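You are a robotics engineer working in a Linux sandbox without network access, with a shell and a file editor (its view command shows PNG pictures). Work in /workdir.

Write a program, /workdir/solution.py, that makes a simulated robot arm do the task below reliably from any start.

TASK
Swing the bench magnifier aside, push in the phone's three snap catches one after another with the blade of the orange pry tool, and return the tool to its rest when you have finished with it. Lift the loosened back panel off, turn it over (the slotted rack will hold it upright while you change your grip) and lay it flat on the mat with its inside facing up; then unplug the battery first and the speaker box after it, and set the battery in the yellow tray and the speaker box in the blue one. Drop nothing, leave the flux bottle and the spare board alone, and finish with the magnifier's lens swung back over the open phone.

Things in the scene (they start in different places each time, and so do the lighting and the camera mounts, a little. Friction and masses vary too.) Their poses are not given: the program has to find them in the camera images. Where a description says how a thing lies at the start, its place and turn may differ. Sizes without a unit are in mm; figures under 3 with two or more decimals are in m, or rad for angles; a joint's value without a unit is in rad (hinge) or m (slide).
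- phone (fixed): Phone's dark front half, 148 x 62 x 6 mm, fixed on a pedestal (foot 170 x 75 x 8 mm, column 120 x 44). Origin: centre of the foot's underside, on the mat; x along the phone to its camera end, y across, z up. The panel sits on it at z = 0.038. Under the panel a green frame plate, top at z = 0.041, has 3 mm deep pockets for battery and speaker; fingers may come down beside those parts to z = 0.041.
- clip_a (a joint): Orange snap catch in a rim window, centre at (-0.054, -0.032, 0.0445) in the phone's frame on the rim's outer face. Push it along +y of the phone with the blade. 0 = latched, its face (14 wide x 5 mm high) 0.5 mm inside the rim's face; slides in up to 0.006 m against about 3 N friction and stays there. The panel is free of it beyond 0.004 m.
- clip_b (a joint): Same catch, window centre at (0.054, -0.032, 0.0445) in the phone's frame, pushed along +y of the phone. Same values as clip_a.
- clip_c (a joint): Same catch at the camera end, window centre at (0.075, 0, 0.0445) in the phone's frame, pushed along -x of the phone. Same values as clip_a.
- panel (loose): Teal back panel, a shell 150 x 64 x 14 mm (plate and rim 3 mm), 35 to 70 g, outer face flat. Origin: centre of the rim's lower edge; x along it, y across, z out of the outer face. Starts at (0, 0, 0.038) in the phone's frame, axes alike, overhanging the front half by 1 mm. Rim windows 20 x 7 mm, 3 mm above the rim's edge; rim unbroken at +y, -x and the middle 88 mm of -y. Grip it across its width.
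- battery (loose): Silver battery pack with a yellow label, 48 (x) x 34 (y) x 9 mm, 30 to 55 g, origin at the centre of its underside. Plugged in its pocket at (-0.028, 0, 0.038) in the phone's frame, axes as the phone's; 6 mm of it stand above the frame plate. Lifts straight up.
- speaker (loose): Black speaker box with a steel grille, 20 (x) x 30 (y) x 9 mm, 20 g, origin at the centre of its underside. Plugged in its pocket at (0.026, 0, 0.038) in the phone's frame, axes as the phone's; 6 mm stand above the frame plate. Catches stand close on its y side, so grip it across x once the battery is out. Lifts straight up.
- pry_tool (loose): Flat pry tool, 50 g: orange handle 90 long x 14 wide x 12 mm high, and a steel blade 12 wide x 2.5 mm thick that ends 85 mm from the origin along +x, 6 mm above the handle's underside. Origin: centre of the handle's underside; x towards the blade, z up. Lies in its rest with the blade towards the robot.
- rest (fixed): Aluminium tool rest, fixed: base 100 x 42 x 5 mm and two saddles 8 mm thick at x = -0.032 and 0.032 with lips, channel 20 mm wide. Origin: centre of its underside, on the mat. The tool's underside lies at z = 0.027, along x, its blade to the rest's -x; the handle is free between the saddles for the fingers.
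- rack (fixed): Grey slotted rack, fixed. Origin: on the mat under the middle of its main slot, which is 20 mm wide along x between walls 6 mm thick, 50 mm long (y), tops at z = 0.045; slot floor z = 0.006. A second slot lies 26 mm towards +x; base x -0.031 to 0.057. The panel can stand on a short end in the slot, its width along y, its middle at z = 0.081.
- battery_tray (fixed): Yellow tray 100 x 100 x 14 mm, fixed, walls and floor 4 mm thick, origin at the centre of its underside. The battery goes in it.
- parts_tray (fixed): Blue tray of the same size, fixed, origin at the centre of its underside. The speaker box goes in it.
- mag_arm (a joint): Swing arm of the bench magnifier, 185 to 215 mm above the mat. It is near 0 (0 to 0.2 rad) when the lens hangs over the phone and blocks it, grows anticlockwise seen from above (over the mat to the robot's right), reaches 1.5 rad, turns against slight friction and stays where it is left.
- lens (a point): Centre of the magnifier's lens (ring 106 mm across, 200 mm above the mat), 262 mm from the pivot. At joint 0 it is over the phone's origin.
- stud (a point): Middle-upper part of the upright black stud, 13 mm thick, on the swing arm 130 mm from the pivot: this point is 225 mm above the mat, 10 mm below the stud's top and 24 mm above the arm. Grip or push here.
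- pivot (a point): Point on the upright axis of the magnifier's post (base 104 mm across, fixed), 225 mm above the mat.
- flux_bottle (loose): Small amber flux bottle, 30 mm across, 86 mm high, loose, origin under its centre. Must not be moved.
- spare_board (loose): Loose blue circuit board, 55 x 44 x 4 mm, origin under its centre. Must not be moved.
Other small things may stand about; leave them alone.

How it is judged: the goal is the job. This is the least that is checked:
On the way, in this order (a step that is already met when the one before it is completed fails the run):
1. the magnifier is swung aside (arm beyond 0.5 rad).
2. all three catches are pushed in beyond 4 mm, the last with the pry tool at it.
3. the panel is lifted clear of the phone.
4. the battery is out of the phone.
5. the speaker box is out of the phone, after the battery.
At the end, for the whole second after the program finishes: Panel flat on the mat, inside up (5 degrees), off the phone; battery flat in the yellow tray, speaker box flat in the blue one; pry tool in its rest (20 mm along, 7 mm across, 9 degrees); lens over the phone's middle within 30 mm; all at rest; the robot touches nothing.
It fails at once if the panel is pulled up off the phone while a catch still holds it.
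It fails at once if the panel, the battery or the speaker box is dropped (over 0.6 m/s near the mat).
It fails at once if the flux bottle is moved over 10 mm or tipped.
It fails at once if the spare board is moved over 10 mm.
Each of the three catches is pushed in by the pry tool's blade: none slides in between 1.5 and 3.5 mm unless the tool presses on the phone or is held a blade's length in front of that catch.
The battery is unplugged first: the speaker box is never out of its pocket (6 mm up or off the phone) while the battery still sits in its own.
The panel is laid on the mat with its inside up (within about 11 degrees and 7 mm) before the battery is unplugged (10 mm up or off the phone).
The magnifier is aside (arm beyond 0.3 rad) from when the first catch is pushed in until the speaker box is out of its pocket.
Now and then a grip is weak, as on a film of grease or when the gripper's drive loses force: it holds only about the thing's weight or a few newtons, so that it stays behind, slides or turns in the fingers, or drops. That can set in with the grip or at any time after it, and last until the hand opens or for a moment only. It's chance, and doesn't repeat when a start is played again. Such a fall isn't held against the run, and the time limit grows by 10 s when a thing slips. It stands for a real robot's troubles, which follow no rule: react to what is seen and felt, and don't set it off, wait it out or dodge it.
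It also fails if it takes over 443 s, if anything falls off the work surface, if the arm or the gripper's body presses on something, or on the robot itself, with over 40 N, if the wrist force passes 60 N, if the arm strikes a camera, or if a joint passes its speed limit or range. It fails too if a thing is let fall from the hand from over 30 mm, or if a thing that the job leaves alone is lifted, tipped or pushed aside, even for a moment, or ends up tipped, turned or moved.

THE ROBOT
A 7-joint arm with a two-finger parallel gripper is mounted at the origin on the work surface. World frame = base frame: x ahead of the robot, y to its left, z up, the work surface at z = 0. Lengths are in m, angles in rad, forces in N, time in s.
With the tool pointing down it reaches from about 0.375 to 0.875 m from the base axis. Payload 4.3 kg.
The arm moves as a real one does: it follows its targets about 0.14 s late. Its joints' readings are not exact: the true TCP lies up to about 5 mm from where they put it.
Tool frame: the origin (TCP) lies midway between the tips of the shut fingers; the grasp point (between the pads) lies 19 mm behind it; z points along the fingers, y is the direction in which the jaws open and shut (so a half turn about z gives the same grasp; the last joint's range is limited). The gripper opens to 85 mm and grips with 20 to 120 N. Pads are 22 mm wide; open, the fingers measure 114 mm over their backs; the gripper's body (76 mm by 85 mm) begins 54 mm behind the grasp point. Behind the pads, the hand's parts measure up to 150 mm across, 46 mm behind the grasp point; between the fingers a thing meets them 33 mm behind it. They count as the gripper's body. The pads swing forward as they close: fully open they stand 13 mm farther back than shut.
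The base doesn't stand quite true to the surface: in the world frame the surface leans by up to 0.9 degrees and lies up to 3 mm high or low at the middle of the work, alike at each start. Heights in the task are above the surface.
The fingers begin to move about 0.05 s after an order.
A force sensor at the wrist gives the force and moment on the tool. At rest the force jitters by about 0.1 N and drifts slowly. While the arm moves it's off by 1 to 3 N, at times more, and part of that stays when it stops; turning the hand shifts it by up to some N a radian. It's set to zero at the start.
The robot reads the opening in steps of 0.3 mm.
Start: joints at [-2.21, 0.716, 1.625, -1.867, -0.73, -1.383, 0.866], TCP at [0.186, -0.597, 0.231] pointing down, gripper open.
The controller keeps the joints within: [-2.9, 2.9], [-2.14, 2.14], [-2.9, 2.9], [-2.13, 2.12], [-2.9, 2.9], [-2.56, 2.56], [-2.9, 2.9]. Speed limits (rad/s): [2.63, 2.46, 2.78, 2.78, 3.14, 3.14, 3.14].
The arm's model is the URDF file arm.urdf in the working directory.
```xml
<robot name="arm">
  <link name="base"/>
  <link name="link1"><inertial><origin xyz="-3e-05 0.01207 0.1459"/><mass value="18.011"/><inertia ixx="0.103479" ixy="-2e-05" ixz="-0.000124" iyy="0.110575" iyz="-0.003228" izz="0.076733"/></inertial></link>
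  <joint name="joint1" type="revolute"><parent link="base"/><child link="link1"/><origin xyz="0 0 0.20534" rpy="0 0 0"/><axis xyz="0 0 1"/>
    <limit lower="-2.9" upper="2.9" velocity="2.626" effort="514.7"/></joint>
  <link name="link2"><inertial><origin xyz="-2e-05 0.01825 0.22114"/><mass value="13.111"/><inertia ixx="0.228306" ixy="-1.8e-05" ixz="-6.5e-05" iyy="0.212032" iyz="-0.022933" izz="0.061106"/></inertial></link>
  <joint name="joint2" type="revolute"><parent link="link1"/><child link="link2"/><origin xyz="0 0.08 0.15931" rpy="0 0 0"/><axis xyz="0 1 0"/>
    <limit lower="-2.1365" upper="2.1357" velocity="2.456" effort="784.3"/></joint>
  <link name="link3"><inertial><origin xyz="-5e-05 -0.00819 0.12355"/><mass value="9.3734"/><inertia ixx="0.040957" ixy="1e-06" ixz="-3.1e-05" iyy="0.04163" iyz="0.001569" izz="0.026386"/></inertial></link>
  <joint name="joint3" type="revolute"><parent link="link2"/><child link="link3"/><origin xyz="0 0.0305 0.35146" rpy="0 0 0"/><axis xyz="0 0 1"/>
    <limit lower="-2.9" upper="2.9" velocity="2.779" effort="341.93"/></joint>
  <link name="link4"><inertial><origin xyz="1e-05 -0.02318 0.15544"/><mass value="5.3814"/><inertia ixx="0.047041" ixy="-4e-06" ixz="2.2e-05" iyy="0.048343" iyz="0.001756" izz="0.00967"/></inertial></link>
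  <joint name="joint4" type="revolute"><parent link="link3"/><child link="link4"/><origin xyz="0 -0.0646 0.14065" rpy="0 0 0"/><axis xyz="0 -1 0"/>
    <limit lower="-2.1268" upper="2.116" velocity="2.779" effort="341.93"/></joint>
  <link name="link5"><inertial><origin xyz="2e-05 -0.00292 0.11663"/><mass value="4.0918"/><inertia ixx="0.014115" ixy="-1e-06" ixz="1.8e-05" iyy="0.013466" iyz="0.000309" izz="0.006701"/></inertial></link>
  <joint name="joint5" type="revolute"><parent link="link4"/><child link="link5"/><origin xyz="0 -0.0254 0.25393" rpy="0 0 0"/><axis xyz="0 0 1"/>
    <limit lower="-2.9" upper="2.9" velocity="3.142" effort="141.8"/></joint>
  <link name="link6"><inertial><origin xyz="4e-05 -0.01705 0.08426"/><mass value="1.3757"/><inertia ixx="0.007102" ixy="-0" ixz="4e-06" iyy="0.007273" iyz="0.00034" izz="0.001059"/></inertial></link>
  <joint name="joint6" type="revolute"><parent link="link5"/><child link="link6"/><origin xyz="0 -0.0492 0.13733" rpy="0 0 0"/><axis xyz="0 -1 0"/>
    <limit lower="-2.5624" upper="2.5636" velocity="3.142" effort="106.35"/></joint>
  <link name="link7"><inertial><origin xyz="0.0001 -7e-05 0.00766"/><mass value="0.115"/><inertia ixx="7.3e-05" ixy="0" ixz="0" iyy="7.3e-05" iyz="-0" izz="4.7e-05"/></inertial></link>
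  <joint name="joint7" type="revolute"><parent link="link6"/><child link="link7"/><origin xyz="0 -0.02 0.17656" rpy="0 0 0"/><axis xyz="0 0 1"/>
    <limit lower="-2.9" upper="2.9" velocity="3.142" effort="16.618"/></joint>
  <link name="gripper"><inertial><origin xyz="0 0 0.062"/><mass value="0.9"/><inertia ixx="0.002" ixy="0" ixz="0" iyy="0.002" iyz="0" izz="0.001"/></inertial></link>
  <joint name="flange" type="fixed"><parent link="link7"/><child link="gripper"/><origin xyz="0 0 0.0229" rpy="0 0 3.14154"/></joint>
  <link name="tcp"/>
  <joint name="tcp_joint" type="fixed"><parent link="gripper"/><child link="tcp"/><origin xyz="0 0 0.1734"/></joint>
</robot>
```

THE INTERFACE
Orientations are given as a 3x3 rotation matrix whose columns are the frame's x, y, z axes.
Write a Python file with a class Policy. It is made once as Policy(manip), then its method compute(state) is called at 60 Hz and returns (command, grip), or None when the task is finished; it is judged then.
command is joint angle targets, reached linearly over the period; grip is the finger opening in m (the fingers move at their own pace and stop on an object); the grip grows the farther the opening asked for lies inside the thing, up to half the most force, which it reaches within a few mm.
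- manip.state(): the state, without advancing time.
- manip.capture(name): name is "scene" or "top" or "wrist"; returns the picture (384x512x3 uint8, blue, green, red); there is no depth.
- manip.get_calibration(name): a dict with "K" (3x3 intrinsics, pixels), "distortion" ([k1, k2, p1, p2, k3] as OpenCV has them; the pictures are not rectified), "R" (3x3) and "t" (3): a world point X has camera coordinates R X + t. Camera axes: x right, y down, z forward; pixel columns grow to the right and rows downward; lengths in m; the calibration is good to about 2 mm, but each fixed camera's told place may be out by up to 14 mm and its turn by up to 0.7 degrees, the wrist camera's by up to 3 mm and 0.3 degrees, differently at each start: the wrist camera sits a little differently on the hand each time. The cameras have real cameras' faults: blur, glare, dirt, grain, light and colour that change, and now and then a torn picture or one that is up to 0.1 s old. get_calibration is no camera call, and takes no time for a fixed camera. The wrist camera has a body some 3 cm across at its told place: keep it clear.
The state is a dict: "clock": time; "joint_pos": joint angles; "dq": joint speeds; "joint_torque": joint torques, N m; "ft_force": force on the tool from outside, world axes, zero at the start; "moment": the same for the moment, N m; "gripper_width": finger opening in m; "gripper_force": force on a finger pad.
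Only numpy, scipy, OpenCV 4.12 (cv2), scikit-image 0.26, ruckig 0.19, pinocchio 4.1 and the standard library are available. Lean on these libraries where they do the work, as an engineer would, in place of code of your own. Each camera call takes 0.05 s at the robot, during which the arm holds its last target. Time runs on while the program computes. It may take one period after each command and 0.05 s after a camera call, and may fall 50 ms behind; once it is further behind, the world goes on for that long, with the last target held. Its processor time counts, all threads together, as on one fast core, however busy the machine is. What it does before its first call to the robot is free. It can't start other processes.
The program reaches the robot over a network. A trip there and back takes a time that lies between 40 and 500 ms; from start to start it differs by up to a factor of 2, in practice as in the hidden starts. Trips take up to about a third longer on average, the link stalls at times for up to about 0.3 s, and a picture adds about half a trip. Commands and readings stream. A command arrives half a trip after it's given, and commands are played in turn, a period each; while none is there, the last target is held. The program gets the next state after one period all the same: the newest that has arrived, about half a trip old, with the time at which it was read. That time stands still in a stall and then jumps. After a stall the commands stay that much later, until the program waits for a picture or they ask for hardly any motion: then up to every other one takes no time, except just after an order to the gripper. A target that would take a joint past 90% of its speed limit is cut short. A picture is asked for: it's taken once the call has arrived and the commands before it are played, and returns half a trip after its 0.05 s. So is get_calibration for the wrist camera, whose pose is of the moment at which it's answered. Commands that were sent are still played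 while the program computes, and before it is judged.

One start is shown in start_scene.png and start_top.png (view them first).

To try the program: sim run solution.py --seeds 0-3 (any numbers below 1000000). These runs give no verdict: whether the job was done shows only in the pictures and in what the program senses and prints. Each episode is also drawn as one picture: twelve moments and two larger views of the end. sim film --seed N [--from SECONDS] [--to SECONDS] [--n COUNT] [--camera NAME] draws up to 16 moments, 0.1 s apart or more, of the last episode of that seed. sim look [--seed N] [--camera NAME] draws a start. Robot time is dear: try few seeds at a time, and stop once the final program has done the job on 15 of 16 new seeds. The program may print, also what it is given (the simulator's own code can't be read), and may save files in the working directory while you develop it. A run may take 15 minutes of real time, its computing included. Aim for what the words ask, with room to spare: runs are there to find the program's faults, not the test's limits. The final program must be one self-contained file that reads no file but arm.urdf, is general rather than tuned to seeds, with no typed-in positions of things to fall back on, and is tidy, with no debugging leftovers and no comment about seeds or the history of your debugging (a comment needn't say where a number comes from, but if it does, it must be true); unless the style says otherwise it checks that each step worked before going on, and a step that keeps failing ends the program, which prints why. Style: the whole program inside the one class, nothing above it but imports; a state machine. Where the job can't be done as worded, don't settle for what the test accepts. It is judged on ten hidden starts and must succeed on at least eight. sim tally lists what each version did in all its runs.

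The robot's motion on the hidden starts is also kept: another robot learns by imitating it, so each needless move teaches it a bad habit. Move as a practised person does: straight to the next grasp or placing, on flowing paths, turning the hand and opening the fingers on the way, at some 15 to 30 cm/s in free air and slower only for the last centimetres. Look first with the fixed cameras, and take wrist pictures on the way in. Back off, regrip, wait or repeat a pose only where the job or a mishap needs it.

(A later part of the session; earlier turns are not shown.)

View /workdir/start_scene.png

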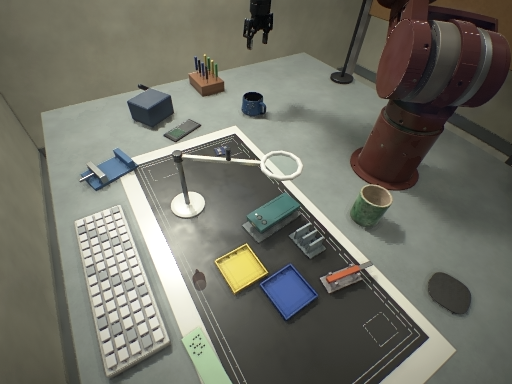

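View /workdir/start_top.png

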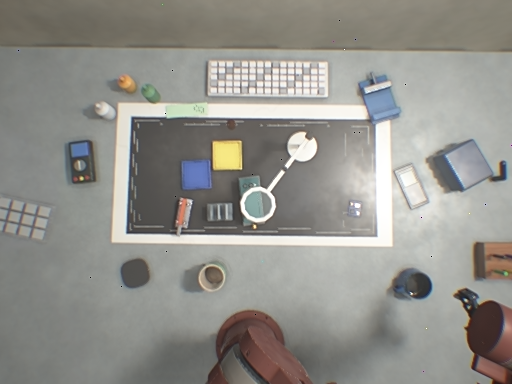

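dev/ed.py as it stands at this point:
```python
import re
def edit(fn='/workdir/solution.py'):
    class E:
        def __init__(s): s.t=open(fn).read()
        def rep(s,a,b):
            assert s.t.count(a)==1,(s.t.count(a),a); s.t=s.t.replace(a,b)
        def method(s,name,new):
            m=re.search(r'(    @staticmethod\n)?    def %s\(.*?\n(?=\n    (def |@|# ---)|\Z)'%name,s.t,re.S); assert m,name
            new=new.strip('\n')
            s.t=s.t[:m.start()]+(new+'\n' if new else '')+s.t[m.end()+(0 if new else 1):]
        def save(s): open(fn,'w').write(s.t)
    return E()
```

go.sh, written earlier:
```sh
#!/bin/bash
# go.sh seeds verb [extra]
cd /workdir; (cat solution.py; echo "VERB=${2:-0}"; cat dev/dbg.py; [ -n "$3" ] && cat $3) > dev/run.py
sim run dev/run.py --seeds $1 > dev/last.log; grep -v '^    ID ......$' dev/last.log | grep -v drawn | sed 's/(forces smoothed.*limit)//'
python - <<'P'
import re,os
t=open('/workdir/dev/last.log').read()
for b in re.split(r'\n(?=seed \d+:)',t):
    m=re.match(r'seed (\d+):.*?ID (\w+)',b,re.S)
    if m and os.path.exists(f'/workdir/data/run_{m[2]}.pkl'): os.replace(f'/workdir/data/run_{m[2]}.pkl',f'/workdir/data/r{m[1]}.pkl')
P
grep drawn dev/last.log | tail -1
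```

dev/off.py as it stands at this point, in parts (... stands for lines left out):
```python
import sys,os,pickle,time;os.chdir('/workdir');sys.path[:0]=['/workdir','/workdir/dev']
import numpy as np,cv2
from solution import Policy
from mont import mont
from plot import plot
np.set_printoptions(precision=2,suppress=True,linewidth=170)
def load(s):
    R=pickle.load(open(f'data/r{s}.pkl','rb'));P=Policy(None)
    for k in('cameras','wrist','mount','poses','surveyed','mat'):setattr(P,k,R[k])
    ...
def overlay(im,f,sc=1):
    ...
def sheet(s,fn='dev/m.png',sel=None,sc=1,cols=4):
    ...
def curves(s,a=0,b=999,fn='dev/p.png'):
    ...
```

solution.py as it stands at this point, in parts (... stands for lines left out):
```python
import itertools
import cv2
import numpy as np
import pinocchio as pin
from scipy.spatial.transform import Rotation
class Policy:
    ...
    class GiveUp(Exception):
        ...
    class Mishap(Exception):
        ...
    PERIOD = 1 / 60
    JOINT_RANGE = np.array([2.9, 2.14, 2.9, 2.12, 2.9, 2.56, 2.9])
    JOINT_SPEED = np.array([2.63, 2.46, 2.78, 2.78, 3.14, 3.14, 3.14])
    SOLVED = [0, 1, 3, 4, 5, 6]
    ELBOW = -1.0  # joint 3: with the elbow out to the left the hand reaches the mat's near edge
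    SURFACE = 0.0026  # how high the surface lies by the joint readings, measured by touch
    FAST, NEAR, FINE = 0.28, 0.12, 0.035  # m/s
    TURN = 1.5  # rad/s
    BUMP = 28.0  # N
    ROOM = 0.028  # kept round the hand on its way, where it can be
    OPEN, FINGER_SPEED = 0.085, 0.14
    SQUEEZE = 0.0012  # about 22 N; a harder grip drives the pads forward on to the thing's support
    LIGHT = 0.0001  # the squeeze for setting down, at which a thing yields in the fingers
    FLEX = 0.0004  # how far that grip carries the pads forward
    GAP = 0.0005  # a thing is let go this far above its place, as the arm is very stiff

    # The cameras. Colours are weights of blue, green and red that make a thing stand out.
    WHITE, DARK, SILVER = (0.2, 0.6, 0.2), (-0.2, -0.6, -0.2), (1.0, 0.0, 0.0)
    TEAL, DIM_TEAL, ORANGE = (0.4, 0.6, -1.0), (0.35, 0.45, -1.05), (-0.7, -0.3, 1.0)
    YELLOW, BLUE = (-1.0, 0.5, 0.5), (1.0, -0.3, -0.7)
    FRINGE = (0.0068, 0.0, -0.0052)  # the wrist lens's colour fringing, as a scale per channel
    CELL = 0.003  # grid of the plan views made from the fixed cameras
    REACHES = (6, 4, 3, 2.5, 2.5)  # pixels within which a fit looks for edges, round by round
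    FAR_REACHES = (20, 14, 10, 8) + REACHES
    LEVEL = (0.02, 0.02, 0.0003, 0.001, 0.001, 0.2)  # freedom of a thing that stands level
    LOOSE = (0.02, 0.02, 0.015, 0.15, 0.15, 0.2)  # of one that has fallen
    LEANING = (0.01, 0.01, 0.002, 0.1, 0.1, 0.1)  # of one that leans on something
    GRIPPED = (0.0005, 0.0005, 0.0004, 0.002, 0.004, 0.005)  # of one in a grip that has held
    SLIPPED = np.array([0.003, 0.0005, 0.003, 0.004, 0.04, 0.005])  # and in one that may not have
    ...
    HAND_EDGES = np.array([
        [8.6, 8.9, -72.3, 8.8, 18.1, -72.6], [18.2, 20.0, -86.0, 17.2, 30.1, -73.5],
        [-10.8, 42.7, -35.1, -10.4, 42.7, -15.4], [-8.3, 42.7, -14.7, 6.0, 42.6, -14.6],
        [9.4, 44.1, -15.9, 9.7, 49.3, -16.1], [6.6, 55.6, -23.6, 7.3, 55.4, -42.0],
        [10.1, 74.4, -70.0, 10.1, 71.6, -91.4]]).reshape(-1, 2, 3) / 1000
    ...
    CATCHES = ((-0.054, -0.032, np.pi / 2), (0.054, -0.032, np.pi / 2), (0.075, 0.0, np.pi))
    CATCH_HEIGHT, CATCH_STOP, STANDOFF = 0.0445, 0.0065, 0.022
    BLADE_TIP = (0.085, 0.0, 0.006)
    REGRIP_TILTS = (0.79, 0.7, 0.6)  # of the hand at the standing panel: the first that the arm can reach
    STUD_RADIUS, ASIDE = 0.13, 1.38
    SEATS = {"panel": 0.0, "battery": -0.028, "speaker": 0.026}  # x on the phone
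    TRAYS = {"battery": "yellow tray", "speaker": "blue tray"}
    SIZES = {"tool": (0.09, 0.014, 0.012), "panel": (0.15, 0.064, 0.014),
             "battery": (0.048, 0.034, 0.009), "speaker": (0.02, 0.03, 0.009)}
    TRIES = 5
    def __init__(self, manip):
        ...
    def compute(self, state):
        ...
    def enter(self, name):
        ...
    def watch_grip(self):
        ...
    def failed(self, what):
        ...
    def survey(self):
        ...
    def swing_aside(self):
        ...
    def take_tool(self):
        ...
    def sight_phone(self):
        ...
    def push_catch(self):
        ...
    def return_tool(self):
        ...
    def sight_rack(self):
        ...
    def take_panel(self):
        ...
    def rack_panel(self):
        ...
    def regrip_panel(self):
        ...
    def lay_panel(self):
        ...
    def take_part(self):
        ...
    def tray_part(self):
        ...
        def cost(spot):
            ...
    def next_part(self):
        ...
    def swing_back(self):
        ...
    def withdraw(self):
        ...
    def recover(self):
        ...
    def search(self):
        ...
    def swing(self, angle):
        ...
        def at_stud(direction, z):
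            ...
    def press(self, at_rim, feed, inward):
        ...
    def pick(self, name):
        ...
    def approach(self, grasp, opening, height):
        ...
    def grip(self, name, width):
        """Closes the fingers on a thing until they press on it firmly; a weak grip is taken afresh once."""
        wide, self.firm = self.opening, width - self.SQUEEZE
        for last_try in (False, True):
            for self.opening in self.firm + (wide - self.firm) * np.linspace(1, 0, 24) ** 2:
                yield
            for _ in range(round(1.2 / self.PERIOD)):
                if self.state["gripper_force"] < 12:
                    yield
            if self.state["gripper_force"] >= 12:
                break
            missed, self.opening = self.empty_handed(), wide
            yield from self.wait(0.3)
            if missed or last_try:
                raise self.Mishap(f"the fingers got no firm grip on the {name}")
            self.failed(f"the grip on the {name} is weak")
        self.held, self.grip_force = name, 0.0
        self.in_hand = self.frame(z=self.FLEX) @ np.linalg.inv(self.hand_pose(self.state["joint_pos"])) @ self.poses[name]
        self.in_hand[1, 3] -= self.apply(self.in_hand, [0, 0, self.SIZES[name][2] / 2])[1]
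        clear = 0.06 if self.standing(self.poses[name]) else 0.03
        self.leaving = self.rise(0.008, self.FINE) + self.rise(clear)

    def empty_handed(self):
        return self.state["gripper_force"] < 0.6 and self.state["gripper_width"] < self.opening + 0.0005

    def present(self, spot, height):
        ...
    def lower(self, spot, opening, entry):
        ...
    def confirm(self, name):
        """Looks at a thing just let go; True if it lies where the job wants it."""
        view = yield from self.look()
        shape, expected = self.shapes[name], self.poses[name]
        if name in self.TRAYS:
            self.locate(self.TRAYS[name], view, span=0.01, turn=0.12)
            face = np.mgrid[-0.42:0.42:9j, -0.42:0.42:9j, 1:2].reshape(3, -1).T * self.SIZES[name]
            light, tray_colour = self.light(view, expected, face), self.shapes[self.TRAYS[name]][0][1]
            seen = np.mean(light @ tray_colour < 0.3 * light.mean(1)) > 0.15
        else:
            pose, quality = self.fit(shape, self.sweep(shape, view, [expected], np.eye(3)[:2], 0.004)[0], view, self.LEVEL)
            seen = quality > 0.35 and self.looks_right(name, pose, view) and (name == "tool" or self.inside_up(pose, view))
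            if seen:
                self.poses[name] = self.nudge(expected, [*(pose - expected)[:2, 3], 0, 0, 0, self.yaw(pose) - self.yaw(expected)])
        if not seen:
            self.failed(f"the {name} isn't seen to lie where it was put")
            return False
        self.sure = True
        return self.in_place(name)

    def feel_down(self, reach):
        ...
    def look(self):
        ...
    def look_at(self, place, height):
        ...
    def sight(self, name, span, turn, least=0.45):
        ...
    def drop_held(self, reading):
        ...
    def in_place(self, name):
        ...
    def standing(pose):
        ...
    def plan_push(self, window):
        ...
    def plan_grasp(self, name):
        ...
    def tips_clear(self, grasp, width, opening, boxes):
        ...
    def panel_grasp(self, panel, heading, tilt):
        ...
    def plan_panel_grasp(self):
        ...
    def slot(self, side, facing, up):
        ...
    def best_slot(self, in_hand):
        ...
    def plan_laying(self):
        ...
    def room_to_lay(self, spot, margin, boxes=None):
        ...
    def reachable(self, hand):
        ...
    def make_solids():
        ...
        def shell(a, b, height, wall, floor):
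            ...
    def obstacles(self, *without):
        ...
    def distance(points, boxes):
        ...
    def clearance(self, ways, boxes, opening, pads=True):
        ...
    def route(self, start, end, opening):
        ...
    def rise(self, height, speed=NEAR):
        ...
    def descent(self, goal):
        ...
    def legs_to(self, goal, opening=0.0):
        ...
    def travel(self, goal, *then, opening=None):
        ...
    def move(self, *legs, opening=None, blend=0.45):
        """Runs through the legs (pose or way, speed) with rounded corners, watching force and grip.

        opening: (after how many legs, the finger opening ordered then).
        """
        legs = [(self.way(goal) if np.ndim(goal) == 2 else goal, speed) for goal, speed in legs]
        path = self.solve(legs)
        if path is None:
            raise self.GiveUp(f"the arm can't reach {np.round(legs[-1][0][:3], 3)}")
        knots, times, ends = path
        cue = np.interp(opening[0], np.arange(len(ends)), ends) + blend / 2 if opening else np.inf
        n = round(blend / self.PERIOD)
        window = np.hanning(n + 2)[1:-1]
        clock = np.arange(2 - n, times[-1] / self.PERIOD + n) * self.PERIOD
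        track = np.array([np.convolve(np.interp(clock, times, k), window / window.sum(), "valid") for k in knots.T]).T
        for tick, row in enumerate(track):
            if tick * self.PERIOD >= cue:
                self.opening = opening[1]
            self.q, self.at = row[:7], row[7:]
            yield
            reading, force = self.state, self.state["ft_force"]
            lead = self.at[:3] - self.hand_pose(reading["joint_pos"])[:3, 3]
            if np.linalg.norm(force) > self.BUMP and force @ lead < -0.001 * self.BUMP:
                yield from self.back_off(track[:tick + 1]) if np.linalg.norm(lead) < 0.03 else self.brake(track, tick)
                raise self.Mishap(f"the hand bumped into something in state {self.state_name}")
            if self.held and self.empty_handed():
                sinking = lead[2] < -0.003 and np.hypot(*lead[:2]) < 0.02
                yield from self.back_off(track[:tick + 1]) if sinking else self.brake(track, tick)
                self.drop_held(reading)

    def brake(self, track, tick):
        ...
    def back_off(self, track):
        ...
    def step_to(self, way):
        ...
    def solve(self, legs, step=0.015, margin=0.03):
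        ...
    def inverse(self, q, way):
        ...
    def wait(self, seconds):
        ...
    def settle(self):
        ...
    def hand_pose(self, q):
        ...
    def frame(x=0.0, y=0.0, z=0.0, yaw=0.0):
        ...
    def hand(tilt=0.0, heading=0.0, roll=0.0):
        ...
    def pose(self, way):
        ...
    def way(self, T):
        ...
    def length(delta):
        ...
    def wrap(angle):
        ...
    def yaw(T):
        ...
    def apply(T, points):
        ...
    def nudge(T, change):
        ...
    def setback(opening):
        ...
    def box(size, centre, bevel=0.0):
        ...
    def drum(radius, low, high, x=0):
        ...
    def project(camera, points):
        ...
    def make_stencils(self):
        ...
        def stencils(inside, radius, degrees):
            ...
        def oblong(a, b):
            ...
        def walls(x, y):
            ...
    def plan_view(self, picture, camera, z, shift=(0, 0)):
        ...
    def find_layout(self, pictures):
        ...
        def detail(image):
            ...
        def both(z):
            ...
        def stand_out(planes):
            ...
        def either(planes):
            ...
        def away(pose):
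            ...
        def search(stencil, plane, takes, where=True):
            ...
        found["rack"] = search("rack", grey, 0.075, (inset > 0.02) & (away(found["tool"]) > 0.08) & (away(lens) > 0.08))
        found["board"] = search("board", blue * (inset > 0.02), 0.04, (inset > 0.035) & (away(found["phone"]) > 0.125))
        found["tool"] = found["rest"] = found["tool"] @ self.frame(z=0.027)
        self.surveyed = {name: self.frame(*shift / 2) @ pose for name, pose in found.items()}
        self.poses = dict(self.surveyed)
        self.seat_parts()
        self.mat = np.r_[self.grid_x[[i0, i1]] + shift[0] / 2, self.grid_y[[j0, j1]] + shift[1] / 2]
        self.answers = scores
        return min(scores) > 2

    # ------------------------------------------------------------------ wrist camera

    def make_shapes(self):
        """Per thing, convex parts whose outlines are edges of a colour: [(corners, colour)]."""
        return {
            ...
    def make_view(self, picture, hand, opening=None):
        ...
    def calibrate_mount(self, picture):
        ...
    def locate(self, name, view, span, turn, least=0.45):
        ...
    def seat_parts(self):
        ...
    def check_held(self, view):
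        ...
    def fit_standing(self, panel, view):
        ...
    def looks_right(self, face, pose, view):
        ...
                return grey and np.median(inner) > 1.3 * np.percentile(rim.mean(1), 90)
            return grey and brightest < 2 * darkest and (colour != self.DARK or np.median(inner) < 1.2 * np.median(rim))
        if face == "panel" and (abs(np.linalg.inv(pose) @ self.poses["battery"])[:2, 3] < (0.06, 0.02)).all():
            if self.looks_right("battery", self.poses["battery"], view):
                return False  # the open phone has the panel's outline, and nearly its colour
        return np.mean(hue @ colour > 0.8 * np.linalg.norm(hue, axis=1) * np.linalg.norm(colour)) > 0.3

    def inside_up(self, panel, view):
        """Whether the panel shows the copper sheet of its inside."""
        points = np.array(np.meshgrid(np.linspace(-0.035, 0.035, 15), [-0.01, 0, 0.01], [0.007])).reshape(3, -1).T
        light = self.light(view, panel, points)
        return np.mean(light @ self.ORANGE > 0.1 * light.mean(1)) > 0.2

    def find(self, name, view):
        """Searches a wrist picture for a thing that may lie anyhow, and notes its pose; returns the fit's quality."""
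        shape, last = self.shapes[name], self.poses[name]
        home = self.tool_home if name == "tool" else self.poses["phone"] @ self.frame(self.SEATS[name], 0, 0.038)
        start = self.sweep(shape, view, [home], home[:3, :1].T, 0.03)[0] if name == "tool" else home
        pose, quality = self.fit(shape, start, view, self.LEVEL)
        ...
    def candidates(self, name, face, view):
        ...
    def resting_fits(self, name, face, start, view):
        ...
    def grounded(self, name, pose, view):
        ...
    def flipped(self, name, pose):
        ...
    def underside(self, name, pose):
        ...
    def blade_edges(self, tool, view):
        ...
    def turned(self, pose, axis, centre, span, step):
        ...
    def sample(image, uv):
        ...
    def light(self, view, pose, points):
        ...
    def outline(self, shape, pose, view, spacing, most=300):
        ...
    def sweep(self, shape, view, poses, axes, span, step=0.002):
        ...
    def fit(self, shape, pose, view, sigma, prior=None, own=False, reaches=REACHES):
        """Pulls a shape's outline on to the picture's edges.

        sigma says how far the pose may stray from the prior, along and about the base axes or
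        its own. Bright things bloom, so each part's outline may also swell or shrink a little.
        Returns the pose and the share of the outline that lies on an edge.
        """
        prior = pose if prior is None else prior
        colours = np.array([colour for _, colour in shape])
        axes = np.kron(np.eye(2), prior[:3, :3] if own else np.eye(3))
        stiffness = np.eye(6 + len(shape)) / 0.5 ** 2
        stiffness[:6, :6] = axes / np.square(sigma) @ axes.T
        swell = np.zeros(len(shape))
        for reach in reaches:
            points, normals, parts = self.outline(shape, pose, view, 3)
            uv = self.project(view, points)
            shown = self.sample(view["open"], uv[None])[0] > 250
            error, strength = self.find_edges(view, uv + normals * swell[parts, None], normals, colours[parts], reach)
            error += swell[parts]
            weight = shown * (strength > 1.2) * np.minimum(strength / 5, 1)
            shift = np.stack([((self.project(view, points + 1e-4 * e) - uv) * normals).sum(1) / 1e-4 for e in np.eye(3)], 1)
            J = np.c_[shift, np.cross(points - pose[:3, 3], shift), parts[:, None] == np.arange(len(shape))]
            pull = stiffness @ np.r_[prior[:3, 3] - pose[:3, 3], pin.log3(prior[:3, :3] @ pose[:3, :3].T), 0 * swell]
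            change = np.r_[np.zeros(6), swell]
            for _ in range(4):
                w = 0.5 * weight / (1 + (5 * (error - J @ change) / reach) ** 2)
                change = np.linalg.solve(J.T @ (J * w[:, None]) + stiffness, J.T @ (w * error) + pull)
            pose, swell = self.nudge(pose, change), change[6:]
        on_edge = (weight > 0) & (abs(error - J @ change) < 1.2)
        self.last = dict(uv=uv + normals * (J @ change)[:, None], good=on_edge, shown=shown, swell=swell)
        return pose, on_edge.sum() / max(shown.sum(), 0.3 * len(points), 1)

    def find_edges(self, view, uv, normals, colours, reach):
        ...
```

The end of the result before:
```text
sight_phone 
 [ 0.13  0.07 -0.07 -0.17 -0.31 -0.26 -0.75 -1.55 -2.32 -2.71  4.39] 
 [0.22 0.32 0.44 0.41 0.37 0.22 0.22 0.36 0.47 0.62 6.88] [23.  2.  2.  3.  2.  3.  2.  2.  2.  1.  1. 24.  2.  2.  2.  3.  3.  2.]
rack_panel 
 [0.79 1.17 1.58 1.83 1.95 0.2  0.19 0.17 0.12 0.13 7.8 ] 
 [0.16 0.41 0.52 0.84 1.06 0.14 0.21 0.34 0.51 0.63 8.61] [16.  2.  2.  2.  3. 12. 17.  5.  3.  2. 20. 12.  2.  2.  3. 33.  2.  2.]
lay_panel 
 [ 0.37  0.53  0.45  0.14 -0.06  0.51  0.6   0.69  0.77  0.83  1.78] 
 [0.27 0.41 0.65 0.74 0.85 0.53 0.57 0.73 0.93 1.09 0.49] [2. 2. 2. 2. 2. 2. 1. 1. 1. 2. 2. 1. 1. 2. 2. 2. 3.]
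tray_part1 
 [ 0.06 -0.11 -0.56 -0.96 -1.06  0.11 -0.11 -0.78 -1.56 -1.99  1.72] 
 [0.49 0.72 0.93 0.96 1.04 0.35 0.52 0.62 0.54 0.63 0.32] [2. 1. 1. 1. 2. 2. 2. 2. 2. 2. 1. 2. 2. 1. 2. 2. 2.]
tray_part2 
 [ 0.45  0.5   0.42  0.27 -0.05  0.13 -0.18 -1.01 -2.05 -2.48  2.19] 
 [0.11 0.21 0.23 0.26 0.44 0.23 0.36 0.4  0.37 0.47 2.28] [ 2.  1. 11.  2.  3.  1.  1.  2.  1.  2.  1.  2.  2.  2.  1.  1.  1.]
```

```bash
cd /workdir/dev && python - <<'E'
from ed import edit
e=edit()
e.rep('''        self.leaving = self.rise(0.008, self.FINE) + self.rise(clear)
''','''        self.leaving = self.rise(0.008, self.FINE) + self.rise(clear)
        if name == "panel" and not self.standing(self.poses[name]):
            inward = -self.DRIFT * np.r_[self.at[:2] / np.hypot(*self.at[:2]), np.zeros(5)]
            self.leaving = [(way + inward, speed) for way, speed in
                            self.rise(0.003, self.FINE / 2) + self.rise(0.01, self.FINE) + self.rise(clear)]
''')
e.rep('''    GAP = 0.0005''','''    DRIFT = 0.001  # the tilted hand drifts this far outwards as it starts to rise
    GAP = 0.0005''')
e.rep('''            if np.linalg.norm(force) > self.BUMP and force @ lead < -0.001 * self.BUMP:
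''','''            blocked = blocked + 1 if np.linalg.norm(force) > self.BUMP and force @ lead < -0.001 * self.BUMP else 0
            if blocked and self.held:
                self.sure = False
            if blocked > 4:
''')
e.rep('''        for tick, row in enumerate(track):
''','''        blocked = 0  # periods in a row with a force against the motion
        for tick, row in enumerate(track):
''')
e.method('inside_up','''
    def inside_up(self, panel, view):
        """Whether the panel at a pose shows the copper sheet of its inside; as last known if glare hides its colours."""
        light = self.light(view, panel, np.mgrid[-0.035:0.035:15j, -0.01:0.01:3j, 0.007:1].reshape(3, -1).T)
        copper, teal = (np.mean(light @ colour > 0.12 * light.mean(1)) for colour in (self.ORANGE, self.TEAL))
        return copper > 0.2 or (teal < 0.7 and self.poses["panel"][2, 2] < 0)
''')
e.rep('''            seen = quality > 0.35 and self.looks_right(name, pose, view) and (name == "tool" or self.inside_up(pose, view))
''','''            seen = quality > (0.3 if self.looks_right(name, pose, view) else 0.5)
            seen = seen and (name == "tool" or self.inside_up(pose, view))
''')
e.rep('''        self.answers = scores
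''','')
e.rep('''        self.last = dict(uv=uv + normals * (J @ change)[:, None], good=on_edge, shown=shown, swell=swell)
''','')
e.save()
open('patch.py','w').write('''t=open('/workdir/solution.py').read()
a='        return pose, on_edge.sum()';assert a in t
t=t.replace(a,'        self.last = dict(uv=uv + normals * (J @ change)[:, None], good=on_edge, shown=shown, swell=swell)\\n'+a)
a='        return min(scores) > 2';assert a in t
t=t.replace(a,'        self.answers = scores\\n'+a)
open('/workdir/dev/sol_dbg.py','w').write(t)
''')
s=open('go.sh').read().replace('(cat solution.py;','python dev/patch.py; (cat dev/sol_dbg.py;');open('go.sh','w').write(s)
s=open('off.py').read().replace('from solution import Policy','import patch\nfrom sol_dbg import Policy');open('off.py','w').write(s)
E
cd /workdir; sed -n 1,640p solution.py
```

```text
import itertools

import cv2
import numpy as np
import pinocchio as pin
from scipy.spatial.transform import Rotation


class Policy:
    """Opens a phone and sorts its parts.

    A state machine: each state is a generator method that yields once per control period and
    returns the name of the next state. The job runs through

        survey, swing_aside, take_tool, sight_phone, push_catch (three times), return_tool,
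        sight_rack, take_panel, rack_panel, regrip_panel, lay_panel,
        take_part and tray_part (twice), swing_back, withdraw

    and a mishap leads to recover and search, which rejoin it where the things' places require.

    Poses are 4x4 matrices in the base frame, with z = 0 on the mat. A "way" is a waypoint of the
    hand: x, y, z, heading (the side that the wrist camera is on), tilt (of the hand towards that
    side), roll, and the angle of joint 3.
    """

    class GiveUp(Exception):
        """The job can't go on."""

    class Mishap(Exception):
        """The hand bumped into something or lost its grip."""

    # The arm.
    PERIOD = 1 / 60
    JOINT_RANGE = np.array([2.9, 2.14, 2.9, 2.12, 2.9, 2.56, 2.9])
    JOINT_SPEED = np.array([2.63, 2.46, 2.78, 2.78, 3.14, 3.14, 3.14])
    SOLVED = [0, 1, 3, 4, 5, 6]
    ELBOW = -1.0  # joint 3: with the elbow out to the left the hand reaches the mat's near edge
    SURFACE = 0.0026  # how high the surface lies by the joint readings, measured by touch
    FAST, NEAR, FINE = 0.28, 0.12, 0.035  # m/s
    TURN = 1.5  # rad/s
    BUMP = 28.0  # N
    ROOM = 0.028  # kept round the hand on its way, where it can be
    OPEN, FINGER_SPEED = 0.085, 0.14
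    SQUEEZE = 0.0012  # about 22 N; a harder grip drives the pads forward on to the thing's support
    LIGHT = 0.0001  # the squeeze for setting down, at which a thing yields in the fingers
    FLEX = 0.0004  # how far that grip carries the pads forward
    DRIFT = 0.001  # the tilted hand drifts this far outwards as it starts to rise
    GAP = 0.0005  # a thing is let go this far above its place, as the arm is very stiff

    # The cameras. Colours are weights of blue, green and red that make a thing stand out.
    WHITE, DARK, SILVER = (0.2, 0.6, 0.2), (-0.2, -0.6, -0.2), (1.0, 0.0, 0.0)
    TEAL, DIM_TEAL, ORANGE = (0.4, 0.6, -1.0), (0.35, 0.45, -1.05), (-0.7, -0.3, 1.0)
    YELLOW, BLUE = (-1.0, 0.5, 0.5), (1.0, -0.3, -0.7)
    FRINGE = (0.0068, 0.0, -0.0052)  # the wrist lens's colour fringing, as a scale per channel
    CELL = 0.003  # grid of the plan views made from the fixed cameras
    REACHES = (6, 4, 3, 2.5, 2.5)  # pixels within which a fit looks for edges, round by round
    FAR_REACHES = (20, 14, 10, 8) + REACHES
    LEVEL = (0.02, 0.02, 0.0003, 0.001, 0.001, 0.2)  # freedom of a thing that stands level
    LOOSE = (0.02, 0.02, 0.015, 0.15, 0.15, 0.2)  # of one that has fallen
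    LEANING = (0.01, 0.01, 0.002, 0.1, 0.1, 0.1)  # of one that leans on something
    GRIPPED = (0.0005, 0.0005, 0.0004, 0.002, 0.004, 0.005)  # of one in a grip that has held
    SLIPPED = np.array([0.003, 0.0005, 0.003, 0.004, 0.04, 0.005])  # and in one that may not have
    # Edges of one half of the open hand as the wrist camera sees them (tool frame, mm).
    HAND_EDGES = np.array([
        [8.6, 8.9, -72.3, 8.8, 18.1, -72.6], [18.2, 20.0, -86.0, 17.2, 30.1, -73.5],
        [-10.8, 42.7, -35.1, -10.4, 42.7, -15.4], [-8.3, 42.7, -14.7, 6.0, 42.6, -14.6],
        [9.4, 44.1, -15.9, 9.7, 49.3, -16.1], [6.6, 55.6, -23.6, 7.3, 55.4, -42.0],
        [10.1, 74.4, -70.0, 10.1, 71.6, -91.4]]).reshape(-1, 2, 3) / 1000

    # The job.
    CATCHES = ((-0.054, -0.032, np.pi / 2), (0.054, -0.032, np.pi / 2), (0.075, 0.0, np.pi))
    CATCH_HEIGHT, CATCH_STOP, STANDOFF = 0.0445, 0.0065, 0.022
    BLADE_TIP = (0.085, 0.0, 0.006)
    REGRIP_TILTS = (0.79, 0.7, 0.6)  # of the hand at the standing panel: the first that the arm can reach
    STUD_RADIUS, ASIDE = 0.13, 1.38
    SEATS = {"panel": 0.0, "battery": -0.028, "speaker": 0.026}  # x on the phone
    TRAYS = {"battery": "yellow tray", "speaker": "blue tray"}
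    SIZES = {"tool": (0.09, 0.014, 0.012), "panel": (0.15, 0.064, 0.014),
             "battery": (0.048, 0.034, 0.009), "speaker": (0.02, 0.03, 0.009)}
    TRIES = 5

    def __init__(self, manip):
        cv2.setNumThreads(1)
        self.manip = manip
        self.model = pin.buildModelFromUrdf("arm.urdf")
        self.data = self.model.createData()
        self.tcp = self.model.getFrameId("tcp")
        self.grid_x = np.arange(0.25, 0.93, self.CELL, dtype=np.float32)
        self.grid_y = np.arange(-0.57, 0.6, self.CELL, dtype=np.float32)
        self.linear = np.float32(255 * (np.arange(256) / 255) ** 2.2)
        self.shapes = self.make_shapes()
        self.solids = self.make_solids()
        self.stencils = self.make_stencils()

        self.poses = {}  # where each thing is
        self.surveyed = {}  # where the fixed cameras put it
        self.sighted = {}  # by how much the wrist camera found that wrong
        self.tool_home = None
        self.catches_left = list(self.CATCHES)
        self.parts_left = list(self.TRAYS)
        self.wanted = None  # the thing being worked on
        self.sure = True  # False once it may have shifted in the fingers, or while it lies aslant
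        self.held = None  # the thing in the fingers
        self.in_hand = None  # its pose in the tool frame
        self.opening = self.firm = self.OPEN  # the opening ordered; the one that holds the thing firmly
        self.grip_force = 0.0  # the most that this grip has had
        self.mishap = self.interrupted = None  # what went wrong last, and in which state
        self.leaving = []  # legs that take the hand clear of where it is
        self.failures = {}
        self.enter("survey")

    def compute(self, state):
        self.state = state
        self.watch_grip()
        while self.state_name != "done":
            try:
                next(self.steps)
                return self.q, self.opening
            except StopIteration as finished:
                self.enter(finished.value)
            except self.Mishap as mishap:
                self.mishap, self.interrupted = str(mishap), self.state_name
                self.enter("recover")
            except self.GiveUp as reason:
                print(f"Stopped in state {self.state_name}: {reason}")
                break
        return None

    def enter(self, name):
        self.state_name = name
        if name != "done":
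            self.steps = getattr(self, name)()

    def watch_grip(self):
        """Notes a firm grip that slackens, as the thing may then have moved in the fingers."""
        if self.held and self.opening == self.firm:
            self.grip_force = max(self.grip_force, self.state["gripper_force"])
            if self.sure and self.state["gripper_force"] < 0.87 * self.grip_force:
                self.sure = False
                print(f"{self.state['clock']:.1f} s: the grip on the {self.held} slackened")

    def failed(self, what):
        """Counts a failed step; one that keeps failing ends the program."""
        self.failures[what] = self.failures.get(what, 0) + 1
        if self.failures[what] >= self.TRIES:
            raise self.GiveUp(f"{what}, {self.TRIES} times")
        print(f"{self.state['clock']:.1f} s: {what}")

    # ------------------------------------------------------------------ states

    def survey(self):
        """Finds everything with the fixed cameras and calibrates the wrist camera's mount."""
        self.q = np.array(self.state["joint_pos"])
        self.at = self.way(self.hand_pose(self.q))
        self.at[6] = self.q[2]
        self.wrist = self.manip.get_calibration("wrist")
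        told = np.eye(4)
        told[:3, :3], told[:3, 3] = self.wrist["R"], self.wrist["t"]
        self.mount = np.linalg.inv(told @ self.frame(z=self.SURFACE) @ self.hand_pose(self.q))
        self.cameras = {name: self.manip.get_calibration(name) for name in ("top", "scene")}
        while not self.find_layout({name: self.manip.capture(name) for name in self.cameras}):
            self.failed("the fixed cameras don't show all the things")
            yield
        while not self.calibrate_mount(self.manip.capture("wrist")):
            self.failed("the wrist camera doesn't show the fingers")
            yield
        return "swing_aside"

    def swing_aside(self):
        arrived = yield from self.swing(self.ASIDE)
        return "take_tool" if arrived else "swing_aside"

    def take_tool(self):
        """Grips the pry tool, with its tail towards the wrist camera."""
        if self.tool_home is None:
            hover = self.poses["tool"] @ self.frame(0.02, 0, 0.07, np.pi) @ self.hand()
            yield from self.travel(hover, opening=0.04)
            yield from self.sight("tool", span=0.02, turn=0.15, least=0.5)
            self.tool_home = self.poses["rest"] = self.poses["tool"]
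        ready = self.in_place("tool") and self.sure
        yield from self.pick("tool")
        return "sight_phone" if ready else "return_tool"

    def sight_phone(self):
        """Measures the phone, and checks the tool in the hand, on the way to the catches."""
        yield from self.travel(self.poses["phone"] @ self.frame(0, 0.075, 0.1, -np.pi / 2) @ self.hand())
        view = yield from self.sight("phone", span=0.02, turn=0.45, least=0.7)
        self.locate("bottle", view, span=0.01, turn=0.0, least=0.65)
        self.check_held(view)
        return "push_catch" if self.sure else "return_tool"

    def push_catch(self):
        """Pushes the next catch in until its stop is felt."""
        miss = f"catch {len(self.CATCHES) - len(self.catches_left) + 1} didn't go in"
        x, y, direction = self.catches_left[0]
        aim = (0, 0, 0.0015, -0.0015, 0)[self.failures.get(miss, 0)]
        window = self.poses["phone"] @ self.frame(x, y, self.CATCH_HEIGHT + aim, direction)
        at_rim, feed = self.plan_push(window)
        standoff = at_rim - self.STANDOFF * feed
        yield from self.travel(self.pose(standoff), (at_rim - 0.012 * feed, self.NEAR / 2), (at_rim - 0.003 * feed, self.FINE))
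        self.leaving = [(standoff, self.NEAR / 2)]
        if not self.sure:
            return "return_tool"
        depth = yield from self.press(at_rim, feed, window[:3, 0])
        if depth is None or depth < self.CATCH_STOP - 0.002:
            self.failed(miss)
            self.sure = False
            return "return_tool"
        self.catches_left.pop(0)
        return "push_catch" if self.catches_left and self.sure else "return_tool"

    def return_tool(self):
        """Lays the tool in its rest: when it's finished with, or to take a fresh grip."""
        if not self.sure:
            yield from self.present(self.tool_home, 0.05)
        yield from self.lower(self.tool_home, 0.04, 0.035)
        lies_well = yield from self.confirm("tool")
        if not lies_well:
            return "search"
        if not self.catches_left:
            return "sight_rack"
        self.failed("the tool needs a fresh grip")
        return "take_tool"

    def sight_rack(self):
        self.wanted = None
        x, y = self.poses["rack"][:2, 3]
        aside = np.clip((self.at[1] + self.poses["phone"][1, 3]) / 2 - y, -0.04, 0.04)
        yield from self.travel(self.frame(x - 0.05, y + aside, 0.11) @ self.hand(), opening=self.OPEN)
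        yield from self.sight("rack", span=0.012, turn=0.15, least=0.55)
        return "take_panel"

    def take_panel(self):
        """Grips the panel across its width, with the hand tilted for the turn to come."""
        self.wanted = "panel"
        grasp, from_inside = self.plan_panel_grasp()
        yield from self.approach(grasp, self.OPEN, 0.09 if self.standing(self.poses["panel"]) else 0.035)
        yield from self.grip("panel", self.SIZES["panel"][1])
        return "lay_panel" if from_inside else "rack_panel"

    def rack_panel(self):
        """Stands the panel in the rack and measures how it leans there."""
        _, slot = self.best_slot(self.in_hand)
        seen = slot is not None and (yield from self.present(slot, 0.065))
        if seen and not self.sure:
            _, slot = self.best_slot(self.in_hand)
        if not seen or slot is None:
            self.failed("the panel is held so that it can't go in the rack")
            return "lay_panel"
        yield from self.lower(slot, self.OPEN, 0.047)
        view = yield from self.look()
        pose, quality = self.fit_standing(self.poses["panel"], view)
        if quality < (0.45 if self.sure else 0.65):
            self.failed("the panel isn't standing in the rack")
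            return "search"
        self.poses["panel"], self.sure = pose, True
        return "regrip_panel"

    def regrip_panel(self):
        """Swings the open hand over the standing panel and grips it from its inner side."""
        for tilt in self.REGRIP_TILTS:
            start, end = self.at, self.way(self.panel_grasp(self.poses["panel"], self.at[3], tilt))
            legs = [(start + s * (end - start) + 0.05 * np.sin(np.pi * s) ** 0.7 * np.eye(7)[2], self.NEAR)
                    for s in np.arange(1, 8) / 8] + [(end, self.NEAR / 2)]
            if self.solve(legs, margin=0.05):
                break
        self.leaving = []
        yield from self.move(*legs)
        yield from self.grip("panel", self.SIZES["panel"][1])
        return "lay_panel"

    def lay_panel(self):
        """Lays the panel on the mat, on the face that is turned away from the hand."""
        if not self.sure:
            yield from self.present(self.plan_laying(), 0.06)
        yield from self.lower(self.plan_laying(), 0.08, 0.04)
        lies_well = yield from self.confirm("panel")
        return "take_part" if lies_well else "search"

    def take_part(self):
        yield from self.pick(self.parts_left[0])
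        return "tray_part"

    def tray_part(self):
        """Sets the held part in the middle of its tray, square to it, with room and little turning."""
        name, boxes = self.parts_left[0], self.obstacles(*self.TRAYS.values())

        def cost(spot):
            hand = spot @ np.linalg.inv(self.in_hand)
            room = self.clearance([self.way(hand)], boxes, self.firm + 0.014)[0]
            return abs(self.way(hand)[3] - self.at[3]) + 150 * max(0.02 - room, 0) + 100 * (not self.reachable(hand))

        spots = [self.poses[self.TRAYS[name]] @ self.frame(z=0.004, yaw=a) for a in np.arange(4) * np.pi / 2]
        yield from self.lower(min(spots, key=cost), self.firm + 0.014, 0.035)
        lies_well = yield from self.confirm(name)
        return self.next_part() if lies_well else "search"

    def next_part(self):
        self.parts_left.pop(0)
        return "take_part" if self.parts_left else "swing_back"

    def swing_back(self):
        self.wanted = None
        arrived = yield from self.swing(0.0)
        return "withdraw" if arrived else "swing_back"

    def withdraw(self):
        yield from self.move(*self.leaving)
< truncated lines 309-389 >
...              return depth
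        return None

    def pick(self, name):
        self.wanted = name
        grasp, width, opening = self.plan_grasp(name)
        yield from self.approach(grasp, opening, 0.03)
        yield from self.grip(name, width)

    def approach(self, grasp, opening, height):
        """Comes down on a grasp from a height above it; the last of the way by touch if the thing lies aslant."""
        if self.sure and self.length(self.way(grasp) - self.at) < 0.012 and self.opening >= opening:
            return (yield from self.move((grasp, self.FINE)))  # the fingers are round it already
        short = 0.0 if self.sure else 0.003
        yield from self.travel(self.frame(z=height) @ grasp, *self.descent(self.frame(z=short) @ grasp), opening=opening)
        if short:
            yield from self.feel_down(short)

    def grip(self, name, width):
        """Closes the fingers on a thing until they press on it firmly; a weak grip is taken afresh once."""
        wide, self.firm = self.opening, width - self.SQUEEZE
        for last_try in (False, True):
            for self.opening in self.firm + (wide - self.firm) * np.linspace(1, 0, 24) ** 2:
                yield
            for _ in range(round(1.2 / self.PERIOD)):
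                if self.state["gripper_force"] < 12:
                    yield
            if self.state["gripper_force"] >= 12:
                break
            missed, self.opening = self.empty_handed(), wide
            yield from self.wait(0.3)
            if missed or last_try:
                raise self.Mishap(f"the fingers got no firm grip on the {name}")
            self.failed(f"the grip on the {name} is weak")
        self.held, self.grip_force = name, 0.0
        self.in_hand = self.frame(z=self.FLEX) @ np.linalg.inv(self.hand_pose(self.state["joint_pos"])) @ self.poses[name]
        self.in_hand[1, 3] -= self.apply(self.in_hand, [0, 0, self.SIZES[name][2] / 2])[1]
        clear = 0.06 if self.standing(self.poses[name]) else 0.03
        self.leaving = self.rise(0.008, self.FINE) + self.rise(clear)
        if name == "panel" and not self.standing(self.poses[name]):
            inward = -self.DRIFT * np.r_[self.at[:2] / np.hypot(*self.at[:2]), np.zeros(5)]
            self.leaving = [(way + inward, speed) for way, speed in
                            self.rise(0.003, self.FINE / 2) + self.rise(0.01, self.FINE) + self.rise(clear)]

    def empty_handed(self):
        return self.state["gripper_force"] < 0.6 and self.state["gripper_width"] < self.opening + 0.0005

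    def present(self, spot, height):
        """Brings the held thing over a spot and checks there how it sits in the fingers; False if that isn't seen."""
        yield from self.travel(self.frame(z=height) @ spot @ np.linalg.inv(self.in_hand))
        return self.check_held((yield from self.look()))

    def lower(self, spot, opening, entry):
        """Carries the held thing to the entry height over a spot, lowers it with a light grip and lets go."""
        place = self.frame(z=self.GAP) @ spot @ np.linalg.inv(self.in_hand)
        legs = self.legs_to(self.frame(z=entry) @ place) + self.descent(place)
        yield from self.move(*legs, opening=(len(legs) - 1.7, self.firm + self.SQUEEZE - self.LIGHT))
        yield from self.wait(0.2)
        if not self.sure and self.held not in self.TRAYS:
            self.check_held((yield from self.look()))
            if (self.pose(self.at) @ self.in_hand - spot)[2, 3] > 0.015:
                raise self.Mishap(f"the {self.held} didn't come down on its place")
        self.poses[self.held], self.held = spot, None
        self.opening = self.firm + self.SQUEEZE + 0.0006
        yield from self.wait(0.12)
        self.opening, self.leaving = opening, self.rise(0.03)
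        yield from self.wait(0.1)

    def confirm(self, name):
        """Looks at a thing just let go; True if it lies where the job wants it."""
        view = yield from self.look()
        shape, expected = self.shapes[name], self.poses[name]
        if name in self.TRAYS:
            self.locate(self.TRAYS[name], view, span=0.01, turn=0.12)
            face = np.mgrid[-0.42:0.42:9j, -0.42:0.42:9j, 1:2].reshape(3, -1).T * self.SIZES[name]
            light, tray_colour = self.light(view, expected, face), self.shapes[self.TRAYS[name]][0][1]
            seen = np.mean(light @ tray_colour < 0.3 * light.mean(1)) > 0.15
        else:
            pose, quality = self.fit(shape, self.sweep(shape, view, [expected], np.eye(3)[:2], 0.004)[0], view, self.LEVEL)
            seen = quality > (0.3 if self.looks_right(name, pose, view) else 0.5)
            seen = seen and (name == "tool" or self.inside_up(pose, view))
            if seen:
                self.poses[name] = self.nudge(expected, [*(pose - expected)[:2, 3], 0, 0, 0, self.yaw(pose) - self.yaw(expected)])
        if not seen:
            self.failed(f"the {name} isn't seen to lie where it was put")
            return False
        self.sure = True
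        return self.in_place(name)

    def feel_down(self, reach):
        """Creeps down by up to reach; on touching, stops 1.5 mm back."""
        yield from self.settle()
        yield from self.wait(0.2)
        down, rest = -np.eye(7)[2], self.state["ft_force"][2]
        floor = self.at[2] - reach
        for _ in range(round((reach / 0.0013 + 0.5) / self.PERIOD)):
            yield from self.step_to(self.at + min(0.0013 * self.PERIOD, self.at[2] - floor) * down)
            if self.state["ft_force"][2] - rest > 2:
                height = self.hand_pose(self.state["joint_pos"])[2, 3]
                yield from self.step_to(self.at + (self.at[2] - height - 0.0015) * down)
                yield from self.wait(0.3)
                return

    def look(self):
        """A wrist picture, taken once the arm is still."""
        yield from self.settle()
        picture = self.manip.capture("wrist")
        self.state = self.manip.state()
        if self.held and self.empty_handed():
            self.drop_held(self.state)
        return self.make_view(picture, self.hand_pose(self.state["joint_pos"]), self.state["gripper_width"])

    def look_at(self, place, height):
        """A wrist picture from above a place, from whichever side there is room."""
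        boxes = self.obstacles()
        for z in (height, 0.27):
            for turn in np.radians([0, -45, 45, -90, 90, -135, 135, 180]):
                hand = self.frame(*place, z, self.at[3] + turn) @ self.frame(-0.055) @ self.hand()
                if self.clearance([self.way(hand)], boxes, self.OPEN).min() > 0.015 and self.reachable(hand):
                    yield from self.travel(hand, opening=self.OPEN)
                    return (yield from self.look())
        return (yield from self.look())

    def sight(self, name, span, turn, least=0.45):
        """Measures a thing from here, or, as glare may hide it, from a little to either side."""
        first, side = self.pose(self.at), 1
        while True:
            view = yield from self.look()
            if self.locate(name, view, span, turn, least):
                return view
            self.failed(f"the wrist camera doesn't find the {name}")
            span, turn, least, side = span + 0.008, turn + 0.08, max(least - 0.1, 0.4), -side
            yield from self.travel(first @ self.frame(0, 0.045 * side, -0.045))

    def drop_held(self, reading):
        self.poses[self.held] = self.hand_pose(reading["joint_pos"]) @ self.in_hand
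        raise self.Mishap(f"the {self.held} slipped out of the fingers")

    # ------------------------------------------------------------------ planning

    def in_place(self, name):
        """Whether a thing lies where the job wants it in the end."""
        pose = self.poses[name]
        if name == "tool":
            off = np.linalg.inv(self.tool_home) @ pose
            return (abs(off[:3, 3]) < (0.009, 0.004, 0.002)).all() and off[0, 0] > 0.995
        if name == "panel":
            (x0, x1, y0, y1), (x, y, z) = self.mat, pose[:3, 3]
            return pose[2, 2] < -0.999 and z < 0.016 and x0 + 0.03 < x < x1 - 0.03 and y0 + 0.03 < y < y1 - 0.03
        off = np.linalg.inv(self.poses[self.TRAYS[name]]) @ pose
        return (abs(off[:3, 3]) < (0.04, 0.04, 0.006)).all() and off[2, 2] > 0.998

    @staticmethod
    def standing(pose):
        return abs(pose[2, 0]) > 0.8

    def plan_push(self, window):
        """The way with the blade at a window, and its change per depth; slanted if something stands in line."""
        boxes, to_hand = self.obstacles("phone", *self.SEATS), np.linalg.inv(self.in_hand @ self.frame(*self.BLADE_TIP))
        options = []
        for slant in np.radians(np.arange(-36, 37, 3)):
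            lead = 0.006 * np.sin(slant)  # of the blade's foremost corner
            tip = window @ self.frame(0.0015, 0.4 * lead, 0, slant) @ self.frame(-(0.0015 + abs(lead)) / np.cos(slant))
            at_rim, feed = self.way(tip @ to_hand), np.r_[tip[:3, 0] / np.cos(slant), np.zeros(4)]
            room = self.clearance([at_rim + s * feed for s in (-self.STANDOFF, -0.008, self.CATCH_STOP)], boxes, self.opening)
            options.append((np.hypot(slant / 0.55, max(0.016 - room.min(), 0) / 0.007), at_rim, feed))
        return min(options, key=lambda option: option[0])[1:]

    def plan_grasp(self, name):
        """A grasp from above on the tool or a part, as deep as there is room for: (pose, width, opening)."""
        length, width, _ = self.SIZES[name]
        across_y, across_x = [(0, width), (np.pi, width)], [(np.pi / 2, length), (-np.pi / 2, length)]
        groups = {"tool": (across_y[1:], across_y[:1]), "battery": (across_y, across_x), "speaker": (across_x, across_y)}
        boxes, middle = self.obstacles(name), self.poses[name] @ self.frame(0.005 * (name == "tool"))
        for tilt, play, group, height in itertools.product(
                (0, 0.4, -0.4), (0.02, 0.012, 0.005)[name != "tool":], groups[name], (-0.002, 0.002, 0.0042, 0.006)[name != "tool":]):
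            grasps = [(middle @ self.frame(z=height + 0.011 * abs(tilt), yaw=turn) @ self.hand(tilt) @ self.frame(z=self.setback(w)), w)
                      for turn, w in group]
            for grasp, w in sorted(grasps, key=lambda option: abs(self.way(option[0])[3] - self.at[3])):
                if (self.tips_clear(grasp, w, w + play, boxes)
                        and self.clearance([self.way(grasp)], boxes, w + play, pads=False)[0] > 0 and self.reachable(grasp)):
                    return grasp, w, w + play
        raise self.GiveUp(f"there is no room to grip the {name}")

    def tips_clear(self, grasp, width, opening, boxes):
        """Whether the fingertips miss the mat and the boxes as they close from an opening to a width."""
        tips = self.apply(grasp, [[x, side * (w / 2 + y), z - self.setback(w)] for w in (width, opening) for side in (-1, 1)
                                  for x in (-0.011, 0, 0.011) for y, z in ((0.001, 0), (0.004, 0), (0.008, 0), (0.009, -0.01))])
        return min(self.distance(tips, boxes).min(), tips[:, 2].min()) > 0.001

    def panel_grasp(self, panel, heading, tilt):
        """The hand across the panel's middle, the fingertips 11 mm into its 14 mm thickness."""
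        across = panel[:3, 1] * np.sign(panel[:3, 1] @ [np.sin(heading), -np.cos(heading), 0])
        grasp = self.hand(0, np.arctan2(across[0], -across[1]), -np.arcsin(across[2]))
        grasp = grasp @ self.nudge(np.eye(4), [0, 0, 0, 0, -tilt, 0])
        inward = panel[:3, 2] * np.sign(panel[:3, 2] @ grasp[:3, 2])
        corner = 0.011 * abs(grasp[:3, 0] @ inward)
        tips = self.apply(panel, [0, 0, 0.007]) + (0.004 - corner) * inward
        grasp[:3, 3] = tips + self.setback(self.SIZES["panel"][1]) * grasp[:3, 2]
        return grasp

    def plan_panel_grasp(self):
        """The roomiest grasp from which the panel can go on: (pose, whether it's from the inner side)."""
        panel, boxes = self.poses["panel"], self.obstacles("panel")
        along = np.arctan2(panel[0, 1], -panel[1, 1])
        options = []
        for heading in (along, along + np.pi):
            for tilt in (-0.8, -0.4, 0, 0.3, 0.5, 0.58, 0.68, 0.8):
                grasps = [self.panel_grasp(panel, heading, tilt) @ self.frame(z=-back) for back in (0, 0.003, 0.006)]
                grasp = next((g for g in grasps if self.tips_clear(g, self.SIZES["panel"][1], self.OPEN, boxes)), None)
                if grasp is None:
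                    continue
                in_hand = np.linalg.inv(grasp) @ panel
                from_inside = in_hand[2, 2] > 0.55
                from_outside = in_hand[2, 2] < -0.6 and in_hand[0, 2] < -0.4
                if not (from_inside or from_outside) or not self.reachable(grasp):
                    continue
                way = self.way(grasp)
                merit = min(self.clearance([way], boxes, self.OPEN, pads=False)[0], 0.025) - 0.002 * abs(way[3] - self.at[3])
                if from_inside:
                    options.append((merit + 0.02 - 0.01 * abs(in_hand[0, 2] - 0.3), len(options), grasp, True))
                else:
                    options.append((min(merit, self.best_slot(in_hand)[0]), len(options), grasp, False))
        if not options or max(options)[0] == -np.inf:
            raise self.GiveUp("the panel lies so that it can't be gripped and turned over")
        return max(options)[2:]

    def slot(self, side, facing, up):
        """The panel in the rack, given three signs: the slot's side, the way its outer face looks, the way its x points."""
        x, z = np.array([0, 0, up]), np.array([facing, 0, 0])
        pose = self.frame(0.013 * side - 0.007 * facing, 0, 0.081)
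        pose[:3, :3] = np.c_[x, np.cross(z, x), z]
        return self.poses["rack"] @ pose

    def best_slot(self, in_hand):
        """The roomiest pose in the rack from which a panel held so can be regripped: (merit, pose or None)."""
        boxes, options = self.obstacles("panel"), []
        for side, facing in ((1, 1), (-1, -1), (-1, 1), (1, -1)):
            slot = self.slot(side, facing, -np.sign(in_hand[2, 0]))
            way = self.way(slot @ np.linalg.inv(in_hand))
            for tilt, margin, penalty in ((self.REGRIP_TILTS[1], 0.08, 0), (self.REGRIP_TILTS[2], 0.04, 0.015)):
                ways = [way, self.way(self.panel_grasp(slot, way[3], tilt))]
                room = self.clearance(ways, boxes, self.OPEN, pads=False).min()
                if -1.3 < way[4] < -0.2 and room > 0:
                    options.append((min(room, 0.025) - 0.0015 * abs(way[3] - self.at[3]) - penalty, slot, ways, margin))
        for merit, slot, ways, margin in sorted(options, key=lambda option: -option[0]):
            if self.solve([(way, self.FAST) for way in ways], step=0.06, margin=margin):
                return merit, slot
        return -np.inf, None

    def plan_laying(self):
        """The nearest clear place on the mat for the held panel."""
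```

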